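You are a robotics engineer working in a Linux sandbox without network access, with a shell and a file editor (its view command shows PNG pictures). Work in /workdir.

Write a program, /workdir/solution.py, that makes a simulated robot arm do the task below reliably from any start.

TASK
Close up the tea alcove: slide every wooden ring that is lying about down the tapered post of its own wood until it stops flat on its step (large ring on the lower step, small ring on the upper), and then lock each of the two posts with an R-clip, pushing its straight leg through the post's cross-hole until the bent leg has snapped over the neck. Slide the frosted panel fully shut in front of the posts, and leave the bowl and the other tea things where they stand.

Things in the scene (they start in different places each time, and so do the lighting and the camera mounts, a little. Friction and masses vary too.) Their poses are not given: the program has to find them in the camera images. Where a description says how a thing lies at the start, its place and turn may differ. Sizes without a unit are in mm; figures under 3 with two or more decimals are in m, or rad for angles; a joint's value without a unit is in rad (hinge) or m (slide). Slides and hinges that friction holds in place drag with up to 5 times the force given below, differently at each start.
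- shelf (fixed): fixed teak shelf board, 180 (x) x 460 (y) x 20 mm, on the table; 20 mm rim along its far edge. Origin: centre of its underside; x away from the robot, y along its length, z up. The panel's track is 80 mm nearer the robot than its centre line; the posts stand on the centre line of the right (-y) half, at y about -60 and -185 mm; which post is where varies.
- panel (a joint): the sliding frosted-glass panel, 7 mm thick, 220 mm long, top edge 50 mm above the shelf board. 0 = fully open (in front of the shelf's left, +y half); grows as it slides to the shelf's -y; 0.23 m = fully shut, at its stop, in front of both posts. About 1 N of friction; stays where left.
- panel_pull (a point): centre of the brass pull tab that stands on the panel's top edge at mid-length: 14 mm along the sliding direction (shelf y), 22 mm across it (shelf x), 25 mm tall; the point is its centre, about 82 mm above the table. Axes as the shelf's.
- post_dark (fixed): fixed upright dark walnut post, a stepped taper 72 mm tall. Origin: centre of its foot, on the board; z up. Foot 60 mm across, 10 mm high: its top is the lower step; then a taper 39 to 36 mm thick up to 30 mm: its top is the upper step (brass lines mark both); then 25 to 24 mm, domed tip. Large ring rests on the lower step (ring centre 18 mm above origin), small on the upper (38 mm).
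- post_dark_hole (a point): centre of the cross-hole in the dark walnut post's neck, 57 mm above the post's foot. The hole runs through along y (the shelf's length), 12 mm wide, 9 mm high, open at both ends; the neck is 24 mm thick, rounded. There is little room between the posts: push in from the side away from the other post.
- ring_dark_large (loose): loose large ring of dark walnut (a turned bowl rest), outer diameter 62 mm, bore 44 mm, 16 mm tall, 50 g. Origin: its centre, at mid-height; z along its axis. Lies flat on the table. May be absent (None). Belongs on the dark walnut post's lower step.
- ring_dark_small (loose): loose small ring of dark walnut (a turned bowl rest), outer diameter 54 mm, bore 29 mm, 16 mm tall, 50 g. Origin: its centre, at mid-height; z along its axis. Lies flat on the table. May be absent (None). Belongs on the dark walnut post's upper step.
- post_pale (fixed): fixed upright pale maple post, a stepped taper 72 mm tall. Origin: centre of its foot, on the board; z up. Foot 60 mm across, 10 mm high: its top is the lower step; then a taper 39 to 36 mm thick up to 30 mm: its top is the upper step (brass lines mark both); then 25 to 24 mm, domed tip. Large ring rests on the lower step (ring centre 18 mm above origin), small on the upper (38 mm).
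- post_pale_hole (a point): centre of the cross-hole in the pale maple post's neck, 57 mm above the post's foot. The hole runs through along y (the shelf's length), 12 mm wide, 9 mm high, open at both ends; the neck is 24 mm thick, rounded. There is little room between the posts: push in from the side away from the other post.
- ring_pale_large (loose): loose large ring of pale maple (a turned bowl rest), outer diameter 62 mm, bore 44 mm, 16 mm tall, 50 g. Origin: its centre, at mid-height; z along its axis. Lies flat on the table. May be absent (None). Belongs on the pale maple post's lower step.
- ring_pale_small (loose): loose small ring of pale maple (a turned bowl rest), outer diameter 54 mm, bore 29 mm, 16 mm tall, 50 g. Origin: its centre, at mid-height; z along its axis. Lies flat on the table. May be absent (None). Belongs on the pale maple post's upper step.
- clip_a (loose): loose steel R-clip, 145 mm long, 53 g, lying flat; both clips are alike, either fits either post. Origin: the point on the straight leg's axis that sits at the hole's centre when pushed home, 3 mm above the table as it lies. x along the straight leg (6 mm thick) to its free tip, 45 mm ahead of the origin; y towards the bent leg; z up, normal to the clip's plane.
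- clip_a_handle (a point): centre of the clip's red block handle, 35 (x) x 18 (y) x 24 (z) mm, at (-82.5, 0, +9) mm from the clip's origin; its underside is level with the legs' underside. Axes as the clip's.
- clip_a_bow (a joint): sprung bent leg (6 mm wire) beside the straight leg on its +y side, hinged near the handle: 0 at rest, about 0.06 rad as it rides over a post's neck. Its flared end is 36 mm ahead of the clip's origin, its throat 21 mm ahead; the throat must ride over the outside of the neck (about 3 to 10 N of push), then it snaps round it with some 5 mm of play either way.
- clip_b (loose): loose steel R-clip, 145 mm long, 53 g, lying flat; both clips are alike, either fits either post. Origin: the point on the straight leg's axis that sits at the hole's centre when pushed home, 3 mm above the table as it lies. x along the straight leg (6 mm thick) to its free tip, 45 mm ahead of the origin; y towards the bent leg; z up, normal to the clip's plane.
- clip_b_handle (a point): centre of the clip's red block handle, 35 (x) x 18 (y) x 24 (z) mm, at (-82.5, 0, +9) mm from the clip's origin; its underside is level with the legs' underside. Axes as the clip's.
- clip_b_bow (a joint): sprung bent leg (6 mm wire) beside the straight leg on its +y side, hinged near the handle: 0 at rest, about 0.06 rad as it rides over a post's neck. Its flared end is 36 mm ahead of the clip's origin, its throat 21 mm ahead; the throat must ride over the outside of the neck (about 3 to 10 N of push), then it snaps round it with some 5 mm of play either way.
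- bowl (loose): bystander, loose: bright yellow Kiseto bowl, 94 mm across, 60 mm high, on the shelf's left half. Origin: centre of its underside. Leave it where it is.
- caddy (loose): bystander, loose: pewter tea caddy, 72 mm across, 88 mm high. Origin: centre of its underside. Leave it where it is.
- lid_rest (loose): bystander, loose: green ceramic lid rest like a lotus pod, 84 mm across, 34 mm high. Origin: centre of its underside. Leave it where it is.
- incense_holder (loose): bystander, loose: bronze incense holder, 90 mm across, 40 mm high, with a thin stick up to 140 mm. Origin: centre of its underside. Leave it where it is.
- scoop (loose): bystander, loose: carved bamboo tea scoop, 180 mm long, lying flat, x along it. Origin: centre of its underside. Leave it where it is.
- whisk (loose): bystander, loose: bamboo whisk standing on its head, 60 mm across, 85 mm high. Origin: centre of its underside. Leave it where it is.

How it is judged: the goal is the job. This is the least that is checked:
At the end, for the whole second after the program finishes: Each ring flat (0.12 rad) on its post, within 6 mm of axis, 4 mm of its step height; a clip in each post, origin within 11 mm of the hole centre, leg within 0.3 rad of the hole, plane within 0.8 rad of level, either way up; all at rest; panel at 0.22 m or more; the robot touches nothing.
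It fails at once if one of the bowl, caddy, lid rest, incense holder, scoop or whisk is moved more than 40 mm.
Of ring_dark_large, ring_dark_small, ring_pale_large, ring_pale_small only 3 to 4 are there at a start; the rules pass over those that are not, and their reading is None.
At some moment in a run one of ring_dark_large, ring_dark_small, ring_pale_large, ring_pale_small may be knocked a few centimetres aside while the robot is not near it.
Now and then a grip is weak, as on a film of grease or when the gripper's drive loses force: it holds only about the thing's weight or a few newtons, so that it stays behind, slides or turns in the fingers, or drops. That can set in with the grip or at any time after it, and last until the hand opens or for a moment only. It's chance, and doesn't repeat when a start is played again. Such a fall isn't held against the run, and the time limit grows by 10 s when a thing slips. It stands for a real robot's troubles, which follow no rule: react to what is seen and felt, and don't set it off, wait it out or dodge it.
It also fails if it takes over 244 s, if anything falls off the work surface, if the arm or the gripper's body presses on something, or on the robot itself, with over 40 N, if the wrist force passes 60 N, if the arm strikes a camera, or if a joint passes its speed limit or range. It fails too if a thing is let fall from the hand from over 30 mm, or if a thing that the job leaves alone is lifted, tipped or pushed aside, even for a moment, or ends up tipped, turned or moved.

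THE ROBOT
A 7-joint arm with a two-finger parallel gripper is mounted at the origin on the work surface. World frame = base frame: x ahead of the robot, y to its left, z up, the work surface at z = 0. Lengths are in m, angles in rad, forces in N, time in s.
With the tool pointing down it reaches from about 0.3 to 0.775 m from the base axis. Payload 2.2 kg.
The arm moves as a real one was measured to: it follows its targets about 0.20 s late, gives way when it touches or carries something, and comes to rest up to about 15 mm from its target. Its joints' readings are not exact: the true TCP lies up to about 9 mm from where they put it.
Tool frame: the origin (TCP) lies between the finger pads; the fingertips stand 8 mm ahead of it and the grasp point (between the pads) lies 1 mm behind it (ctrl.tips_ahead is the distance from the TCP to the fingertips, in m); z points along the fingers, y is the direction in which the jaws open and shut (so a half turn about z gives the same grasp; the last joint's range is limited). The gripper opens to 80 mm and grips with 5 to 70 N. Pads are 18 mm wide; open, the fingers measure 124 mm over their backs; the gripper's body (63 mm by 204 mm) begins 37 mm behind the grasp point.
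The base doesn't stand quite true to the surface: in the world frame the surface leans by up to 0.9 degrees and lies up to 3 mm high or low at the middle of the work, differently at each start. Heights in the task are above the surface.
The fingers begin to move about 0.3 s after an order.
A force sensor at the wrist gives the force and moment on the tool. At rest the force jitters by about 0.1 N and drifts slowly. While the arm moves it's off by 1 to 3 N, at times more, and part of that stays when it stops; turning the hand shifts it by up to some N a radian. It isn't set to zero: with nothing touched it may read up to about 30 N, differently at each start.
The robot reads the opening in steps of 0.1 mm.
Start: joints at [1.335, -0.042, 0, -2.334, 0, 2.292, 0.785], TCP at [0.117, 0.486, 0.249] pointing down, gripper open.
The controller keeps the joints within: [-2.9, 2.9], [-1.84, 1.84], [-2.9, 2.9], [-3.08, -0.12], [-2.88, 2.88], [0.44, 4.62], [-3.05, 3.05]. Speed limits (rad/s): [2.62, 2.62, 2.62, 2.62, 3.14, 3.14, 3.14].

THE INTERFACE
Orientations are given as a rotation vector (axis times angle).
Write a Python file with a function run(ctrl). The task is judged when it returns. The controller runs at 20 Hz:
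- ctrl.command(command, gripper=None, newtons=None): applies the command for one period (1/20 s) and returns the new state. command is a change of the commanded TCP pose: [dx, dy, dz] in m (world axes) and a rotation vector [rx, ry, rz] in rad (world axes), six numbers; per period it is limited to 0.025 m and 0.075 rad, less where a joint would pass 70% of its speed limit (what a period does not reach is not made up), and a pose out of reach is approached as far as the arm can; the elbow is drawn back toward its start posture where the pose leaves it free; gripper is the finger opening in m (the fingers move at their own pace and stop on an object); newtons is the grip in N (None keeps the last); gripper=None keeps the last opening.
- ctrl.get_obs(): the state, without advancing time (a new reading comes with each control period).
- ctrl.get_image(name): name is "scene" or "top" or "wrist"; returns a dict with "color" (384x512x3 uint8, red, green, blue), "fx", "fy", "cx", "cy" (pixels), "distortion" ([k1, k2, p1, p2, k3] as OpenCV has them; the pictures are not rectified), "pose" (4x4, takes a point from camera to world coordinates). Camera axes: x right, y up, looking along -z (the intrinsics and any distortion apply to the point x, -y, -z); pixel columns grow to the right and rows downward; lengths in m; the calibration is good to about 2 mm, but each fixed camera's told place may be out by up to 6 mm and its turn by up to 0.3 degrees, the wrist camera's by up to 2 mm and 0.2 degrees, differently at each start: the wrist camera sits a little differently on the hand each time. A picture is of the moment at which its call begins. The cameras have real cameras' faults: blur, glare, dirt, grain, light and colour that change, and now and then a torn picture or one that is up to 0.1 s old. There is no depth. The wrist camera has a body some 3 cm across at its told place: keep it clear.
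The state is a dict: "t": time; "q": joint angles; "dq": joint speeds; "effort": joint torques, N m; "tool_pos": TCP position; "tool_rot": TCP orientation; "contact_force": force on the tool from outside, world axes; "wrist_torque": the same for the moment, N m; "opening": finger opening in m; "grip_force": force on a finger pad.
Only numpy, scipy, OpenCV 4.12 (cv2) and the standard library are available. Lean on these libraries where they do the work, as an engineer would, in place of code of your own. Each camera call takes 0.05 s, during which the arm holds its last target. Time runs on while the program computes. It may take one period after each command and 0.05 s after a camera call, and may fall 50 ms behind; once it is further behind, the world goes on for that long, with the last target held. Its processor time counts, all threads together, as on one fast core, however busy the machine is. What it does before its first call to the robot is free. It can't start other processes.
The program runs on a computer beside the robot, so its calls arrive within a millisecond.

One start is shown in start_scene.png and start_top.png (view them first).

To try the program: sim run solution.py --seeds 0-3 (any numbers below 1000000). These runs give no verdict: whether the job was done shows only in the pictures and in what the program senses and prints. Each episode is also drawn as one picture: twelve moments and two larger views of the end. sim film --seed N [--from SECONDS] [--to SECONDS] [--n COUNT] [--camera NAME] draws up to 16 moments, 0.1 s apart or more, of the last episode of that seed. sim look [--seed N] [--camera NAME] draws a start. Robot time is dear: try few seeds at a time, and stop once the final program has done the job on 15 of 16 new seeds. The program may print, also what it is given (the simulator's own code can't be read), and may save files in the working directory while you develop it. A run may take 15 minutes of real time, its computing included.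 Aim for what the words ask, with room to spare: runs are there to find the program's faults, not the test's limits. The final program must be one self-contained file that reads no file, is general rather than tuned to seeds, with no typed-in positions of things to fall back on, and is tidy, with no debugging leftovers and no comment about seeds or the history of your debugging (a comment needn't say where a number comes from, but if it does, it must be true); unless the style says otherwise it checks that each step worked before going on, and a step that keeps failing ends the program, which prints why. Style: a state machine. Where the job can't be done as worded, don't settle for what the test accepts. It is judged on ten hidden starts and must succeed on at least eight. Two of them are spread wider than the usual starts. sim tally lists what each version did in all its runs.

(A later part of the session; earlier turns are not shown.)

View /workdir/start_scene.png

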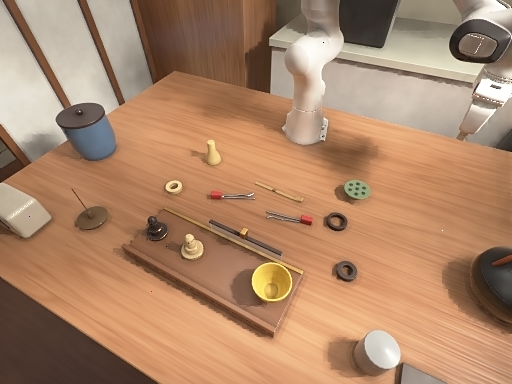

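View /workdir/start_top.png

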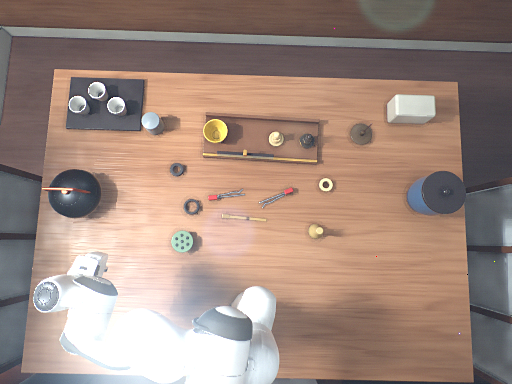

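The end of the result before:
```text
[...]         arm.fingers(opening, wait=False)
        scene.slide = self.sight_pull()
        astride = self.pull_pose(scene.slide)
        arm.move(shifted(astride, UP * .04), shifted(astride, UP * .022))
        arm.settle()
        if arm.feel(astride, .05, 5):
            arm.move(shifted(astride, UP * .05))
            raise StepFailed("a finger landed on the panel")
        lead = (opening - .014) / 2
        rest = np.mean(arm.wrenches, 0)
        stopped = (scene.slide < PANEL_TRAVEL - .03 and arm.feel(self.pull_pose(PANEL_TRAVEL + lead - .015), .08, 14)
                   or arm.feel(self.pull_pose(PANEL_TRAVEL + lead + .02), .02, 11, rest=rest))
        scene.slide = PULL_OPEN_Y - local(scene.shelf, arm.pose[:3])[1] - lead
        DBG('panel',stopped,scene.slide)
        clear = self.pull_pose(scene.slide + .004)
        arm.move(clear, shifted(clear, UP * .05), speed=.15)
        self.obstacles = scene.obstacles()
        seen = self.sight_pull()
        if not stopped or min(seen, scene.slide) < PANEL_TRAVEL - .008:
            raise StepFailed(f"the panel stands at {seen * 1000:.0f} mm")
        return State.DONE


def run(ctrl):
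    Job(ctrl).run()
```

```bash
cd /workdir/dev; export OMP_NUM_THREADS=1 OPENBLAS_NUM_THREADS=1; grep -E "holder|posture|^post|lift|snap|check clip" data/s17.txt data/s20.txt data/s19.txt data/s11.txt; python3 - <<'P'
import pickle,cv2,numpy as np
ims=[]
for s in (17,20):
    F,L,V=pickle.load(open(f'data/s{s}.pkl','rb'))
    m=[v for v in V if v['state']=='MEASURE_POST'][0]
    c=[v for v in V if v['state']=='SURVEY']
    ims.append(np.hstack([m['color'],c[-1]['color'],c[1]['color']]))
cv2.imwrite('/workdir/m.png',np.vstack(ims)[...,::-1])
P
```

View /workdir/m.png

```text
data/s17.txt:incense holder [(0.63, array([ 0.6325, -0.44  ])), (0.44, array([ 0.25  , -0.2975]))]
data/s17.txt:holder 0.5602 0.4914 [-0.0201 -0.1243] [-0.0175 -0.1225]
data/s17.txt:post dark [ 0.6501 -0.3131  0.0211] [0.0001 0.0044 0.0011] 0.7146
data/s17.txt:post pale [ 0.6555 -0.189   0.0255] [-0.002   0.001   0.0055] 0.434
data/s17.txt:post pale [ 0.6555 -0.1889  0.0259] [-0.002   0.0011  0.0059] 0.5031
data/s17.txt:posture (0.0, (0, 0, 0), 0.20196981580005516) (0.0, (0, 0, 0), 0.20196981580005516)
data/s17.txt:posture (0.0, (0, 0, 0), 0.20196981580005527) (0.0, (0, 0, 0), 0.20196981580005527)
data/s17.txt:hole lift -0.0036
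data/s17.txt:snap False 0.0003
data/s17.txt:check clip [ 0.0016  0.0029 -0.0008] [ 0.0632 -0.1646 -0.4332] 0.7124
data/s17.txt:posture (-0.009572553456625152, (-0.08, 0, 0), 0.0024274465433748492) (-0.013814955333576177, (0, 0, 0), 0.002249052855589736)
data/s17.txt:posture (-0.01083629126765194, (-0.16, 0, -0.3), 0.0011637087323480603) (-0.017277530819968686, (0, 0, 0), 0.00034800717011678546)
data/s17.txt:hole lift 0.0111
data/s17.txt:snap False 0.0001
data/s17.txt:check clip [-0.0033  0.0033  0.0022] [ 0.0166 -0.1651 -0.5052] 0.7694
data/s20.txt:incense holder [(0.88, array([ 0.64, -0.42])), (0.5, array([ 0.305, -0.255]))]
data/s20.txt:holder 0.5036 0.6415 [-0.0029 -0.1341] [-0.0025 -0.13  ]
data/s20.txt:post pale [ 0.6414 -0.2842  0.0286] [-0.0011  0.0058  0.0086] 0.7016
data/s20.txt:post dark [ 0.6433 -0.1578  0.0284] [-0.0042  0.0072  0.0084] 0.6042
data/s20.txt:posture (0.0, (0, 0, 0), 0.2124784020914456) (0.0, (0, 0, 0), 0.2124784020914456)
data/s20.txt:posture (0.0, (0, 0, 0), 0.2124784020914456) (0.0, (0, 0, 0), 0.2124784020914456)
data/s20.txt:posture (0.0, (0, 0, 0), 0.2124784020914456) (0.0, (0, 0, 0), 0.2124784020914456)
data/s20.txt:hole lift 0.0032
data/s20.txt:snap False 0.0003
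data/s20.txt:check clip [0.0006 0.0027 0.0004] [ 0.0354 -0.1723 -0.4051] 0.7761
data/s20.txt:posture (-0.009331197996474524, (-0.16, 0.035, -0.3), 0.002668802003525477) (-0.010298336154243658, (0, 0, 0), 0.001701663845756342)
data/s20.txt:posture (-0.010354496336694658, (-0.16, 0.035, -0.3), 0.0016455036633053425) (-0.01176849805569715, (0, 0, 0), 0.00023150194430285044)
data/s20.txt:hole lift 0.0025
data/s20.txt:snap False 0.0001
data/s20.txt:check clip [-0.0014  0.003   0.0009] [ 0.0347 -0.1549 -0.4153] 0.7539
data/s19.txt:incense holder [(0.86, array([ 0.7075, -0.3875])), (0.47, array([ 0.3275, -0.2625]))]
data/s19.txt:holder 0.5232 0.5218 [ 0.0369 -0.1366] [ 0.035  -0.1175]
data/s19.txt:post dark [ 0.6667 -0.2663  0.0219] [-0.0058  0.0037  0.0019] 0.6151
data/s19.txt:post pale [ 0.6795 -0.1395  0.0258] [-0.003   0.003   0.0058] 0.4458
data/s19.txt:post pale [ 0.6796 -0.1393  0.0258] [-0.0029  0.0032  0.0058] 0.4413
data/s19.txt:posture (0.0, (0, 0, 0), 0.21782937551014595) (0.0, (0, 0, 0), 0.21782937551014595)
data/s19.txt:posture (0.0, (0, 0, 0), 0.2178293755101459) (0.0, (0, 0, 0), 0.2178293755101459)
data/s19.txt:hole lift -0.0005
data/s19.txt:snap False 0.0003
data/s19.txt:check clip [0.0004 0.0026 0.0009] [ 0.0757 -0.1927 -0.4289] 0.732
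data/s19.txt:posture (0.0, (-0.08, 0.035, -0.3), 0.014436994519482068) (-0.010266823282847809, (0, 0, 0), 0.001733176717152191)
data/s19.txt:posture (0.0, (0, 0.035, -0.3), 0.012070458730959343) (-0.01056126502762484, (0, 0, 0), 0.0014387349723751603)
data/s19.txt:hole lift 0.0001
data/s19.txt:snap False 0.0006
data/s19.txt:check clip [-0.0036  0.0032  0.0005] [ 0.0185 -0.1719 -0.541 ] 0.6822
data/s11.txt:incense holder [(0.88, array([ 0.7075, -0.375 ])), (0.51, array([ 0.245, -0.265]))]
data/s11.txt:holder 0.5042 0.7105 [ 0.0333 -0.1975] [ 0.03 -0.19]
data/s11.txt:post dark [ 0.6775 -0.1815  0.0208] [-0.      0.0035  0.0008] 0.6626
data/s11.txt:post pale [ 0.6882 -0.052   0.0229] [-0.0018  0.0055  0.0029] 0.3512
data/s11.txt:post pale [ 0.6882 -0.0513  0.0229] [-0.0018  0.0062  0.0029] 0.3592
data/s11.txt:post pale [ 0.6882 -0.0512  0.0233] [-0.0018  0.0063  0.0033] 0.3998
data/s11.txt:posture (0.0, (0, 0, 0), 0.2811925917710059) (0.0, (0, 0, 0), 0.2811925917710059)
data/s11.txt:posture (0.0, (0, 0, 0), 0.28119259177100575) (0.0, (0, 0, 0), 0.28119259177100575)
data/s11.txt:hole lift 0.0029
data/s11.txt:snap False 0.0007
data/s11.txt:check clip [-0.0003  0.003   0.0008] [-0.0117 -0.1653 -0.4233] 0.7639
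data/s11.txt:posture (0.0, (0, 0, 0), 0.01832102435055958) (0.0, (0, 0, 0), 0.01832102435055958)
data/s11.txt:posture (0.0, (0, 0, 0), 0.014965235723057002) (0.0, (0, 0, 0), 0.014965235723057002)
data/s11.txt:hole lift 0.0123
data/s11.txt:snap False 0.0003
data/s11.txt:check clip [-0.0029  0.0028  0.0032] [ 0.0505 -0.1742 -0.4387] 0.7767
```

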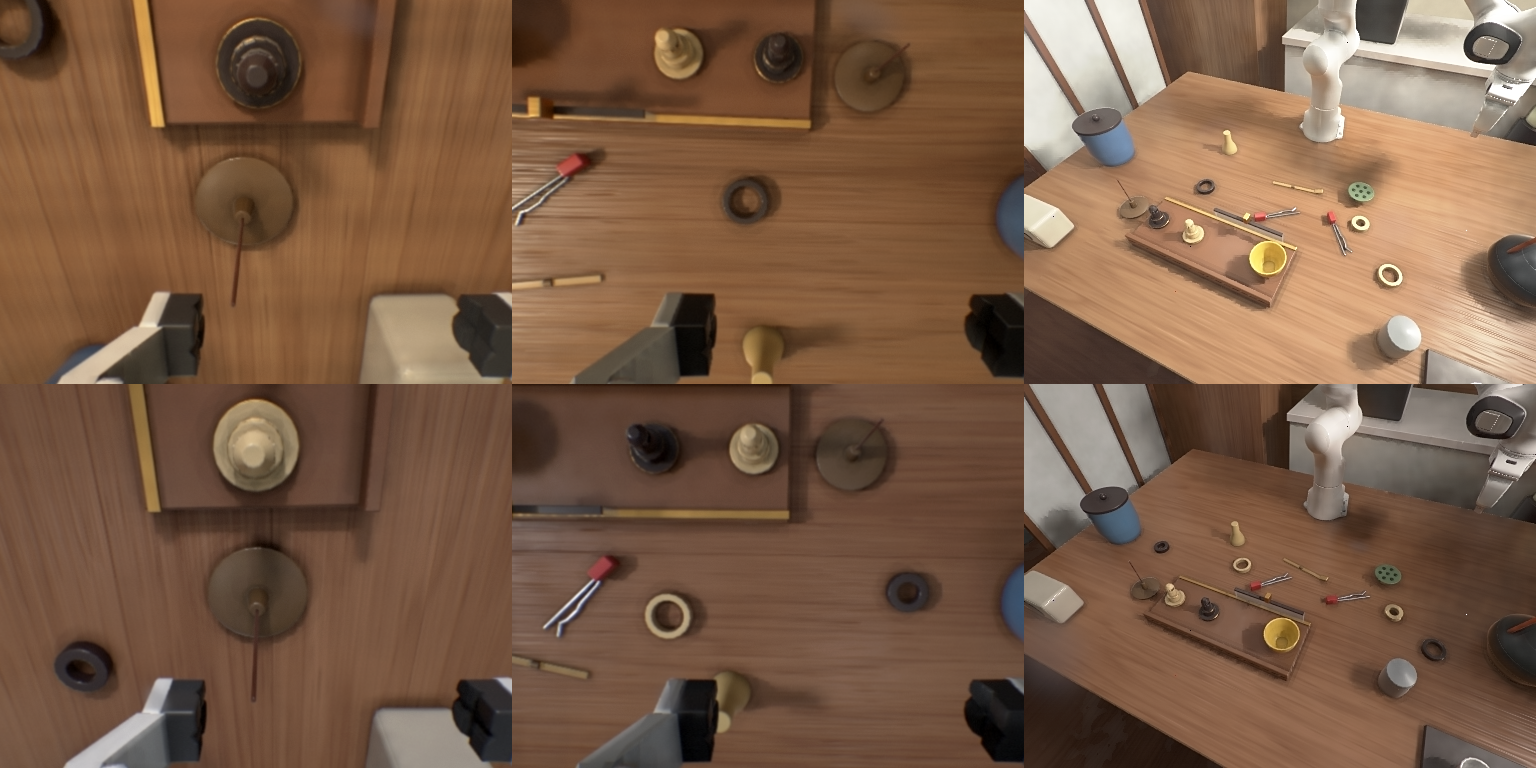

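```bash
cd /workdir/dev; export OMP_NUM_THREADS=1 OPENBLAS_NUM_THREADS=1; cat > st.py <<'P'
from all import *
def room_from(hands,held,stick):
    out=[]
    for h in hands:
        x,y,z=local(h,stick).T
        f=np.max([abs(x)-.009,abs(y)-np.interp(z,[-.008,.038],[.018,.031]),-.008-z],0)
        b=np.max([abs(x)-.0315,abs(y)-.102,.038-z],0)
        hd=(abs(local(held,np.c_[x,y,z]))-HANDLE_SIZE/2).max(1)
        out.append(min(f.min(),b.min(),hd.min()))
    return min(out)
def study(post,grasp,yl,pitches,rolls,slack):
    held=invert(grasp);hole=shifted(post,UP*HOLE_HEIGHT)
    def hand(along,p):
        play=np.interp(along,[-.066,-.04,0],yl);pv=np.interp(along,[-.066,-.04],[-.010,-.002])
        return compose(compose(compose(hole,pose_of([pv,0,0],np.clip(p[0],-play,play),p[1],p[2])),pose_of(HANDLE_CENTRE+[along-pv,0,0])),invert(held))
    ps=list(product((0,-.1,.1,-.2,.2,-.3,.3,-.38,.38),pitches,rolls))
    H=[[hand(a,p) for a in np.linspace(-.066,.002,9)] for p in ps]
    H=[h for h in H if beyond_reach(h[0])<slack]
    print('post',post[:2],'postures',len(H))
    lats=[-.06,-.045,-.03,-.015,0,.015,.03,.045,.06,.09]
    print('   ',lats)
    for d in (.115,.13,.15,.17):
        print(d,[round(1000*max([room_from(h,held,line(place(post,[-d,l,.05]),place(post,[-d,l,.12]),.005)) for h in H],default=-1)) for l in lats])
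for post in (pose_of([.65,-.313,.02],np.pi/2-.04),pose_of([.64,-.284,.02],np.pi/2)):
  for g in (pose_of([.004,0,.006]),pose_of([.006,0,.010]),pose_of([.006,0,.009],0,.2)):
    print('grasp',g);study(post,g,[.38,.28,.12],(0,.05,.1),(0,-.12,.12,-.24,.24,-.35,.35),.012)
P
python3 st.py
```

```text
grasp [0.004 0.    0.006 0.    0.    0.   ]
post [ 0.65  -0.313] postures 106
    [-0.06, -0.045, -0.03, -0.015, 0, 0.015, 0.03, 0.045, 0.06, 0.09]
0.115 [29, 24, 19, 14, 8, -1, 0, 6, 8, 15]
0.13 [31, 26, 22, 17, 13, 5, 2, 7, 9, 15]
0.15 [35, 31, 26, 23, 19, 14, 7, 8, 11, 15]
0.17 [39, 36, 32, 28, 25, 21, 14, 10, 12, 21]
grasp [0.006 0.    0.01  0.    0.    0.   ]
post [ 0.65  -0.313] postures 108
    [-0.06, -0.045, -0.03, -0.015, 0, 0.015, 0.03, 0.045, 0.06, 0.09]
0.115 [33, 28, 23, 15, 8, 4, 4, 10, 12, 19]
0.13 [35, 30, 25, 20, 13, 7, 6, 10, 13, 19]
0.15 [39, 34, 30, 27, 21, 15, 8, 9, 15, 19]
0.17 [43, 40, 35, 32, 29, 22, 15, 14, 16, 23]
grasp [0.006 0.    0.009 0.    0.2   0.   ]
post [ 0.65  -0.313] postures 134
    [-0.06, -0.045, -0.03, -0.015, 0, 0.015, 0.03, 0.045, 0.06, 0.09]
0.115 [26, 23, 20, 15, 8, 3, 4, 6, 9, 21]
0.13 [32, 29, 26, 20, 13, 8, 9, 10, 12, 24]
0.15 [40, 37, 34, 29, 21, 15, 15, 16, 18, 27]
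0.17 [48, 45, 42, 37, 30, 23, 21, 22, 24, 31]
grasp [0.004 0.    0.006 0.    0.    0.   ]
post [ 0.64  -0.284] postures 129
    [-0.06, -0.045, -0.03, -0.015, 0, 0.015, 0.03, 0.045, 0.06, 0.09]
0.115 [29, 24, 19, 14, 8, 2, 6, 7, 12, 20]
0.13 [31, 26, 22, 17, 13, 5, 7, 9, 13, 21]
0.15 [35, 31, 26, 23, 19, 14, 10, 11, 13, 22]
0.17 [39, 36, 32, 28, 25, 21, 14, 13, 15, 22]
grasp [0.006 0.    0.01  0.    0.    0.   ]
post [ 0.64  -0.284] postures 131
    [-0.06, -0.045, -0.03, -0.015, 0, 0.015, 0.03, 0.045, 0.06, 0.09]
0.115 [33, 28, 23, 15, 8, 9, 10, 12, 16, 24]
0.13 [35, 30, 25, 20, 13, 11, 12, 14, 15, 25]
0.15 [39, 34, 30, 27, 21, 15, 15, 16, 18, 26]
0.17 [43, 40, 35, 32, 29, 22, 17, 19, 20, 26]
grasp [0.006 0.    0.009 0.    0.2   0.   ]
post [ 0.64  -0.284] postures 159
    [-0.06, -0.045, -0.03, -0.015, 0, 0.015, 0.03, 0.045, 0.06, 0.09]
0.115 [26, 23, 20, 15, 8, 10, 12, 14, 16, 28]
0.13 [32, 29, 26, 20, 13, 15, 17, 19, 21, 31]
0.15 [40, 37, 34, 29, 21, 23, 24, 26, 28, 37]
0.17 [48, 45, 42, 37, 30, 30, 31, 33, 35, 43]
```

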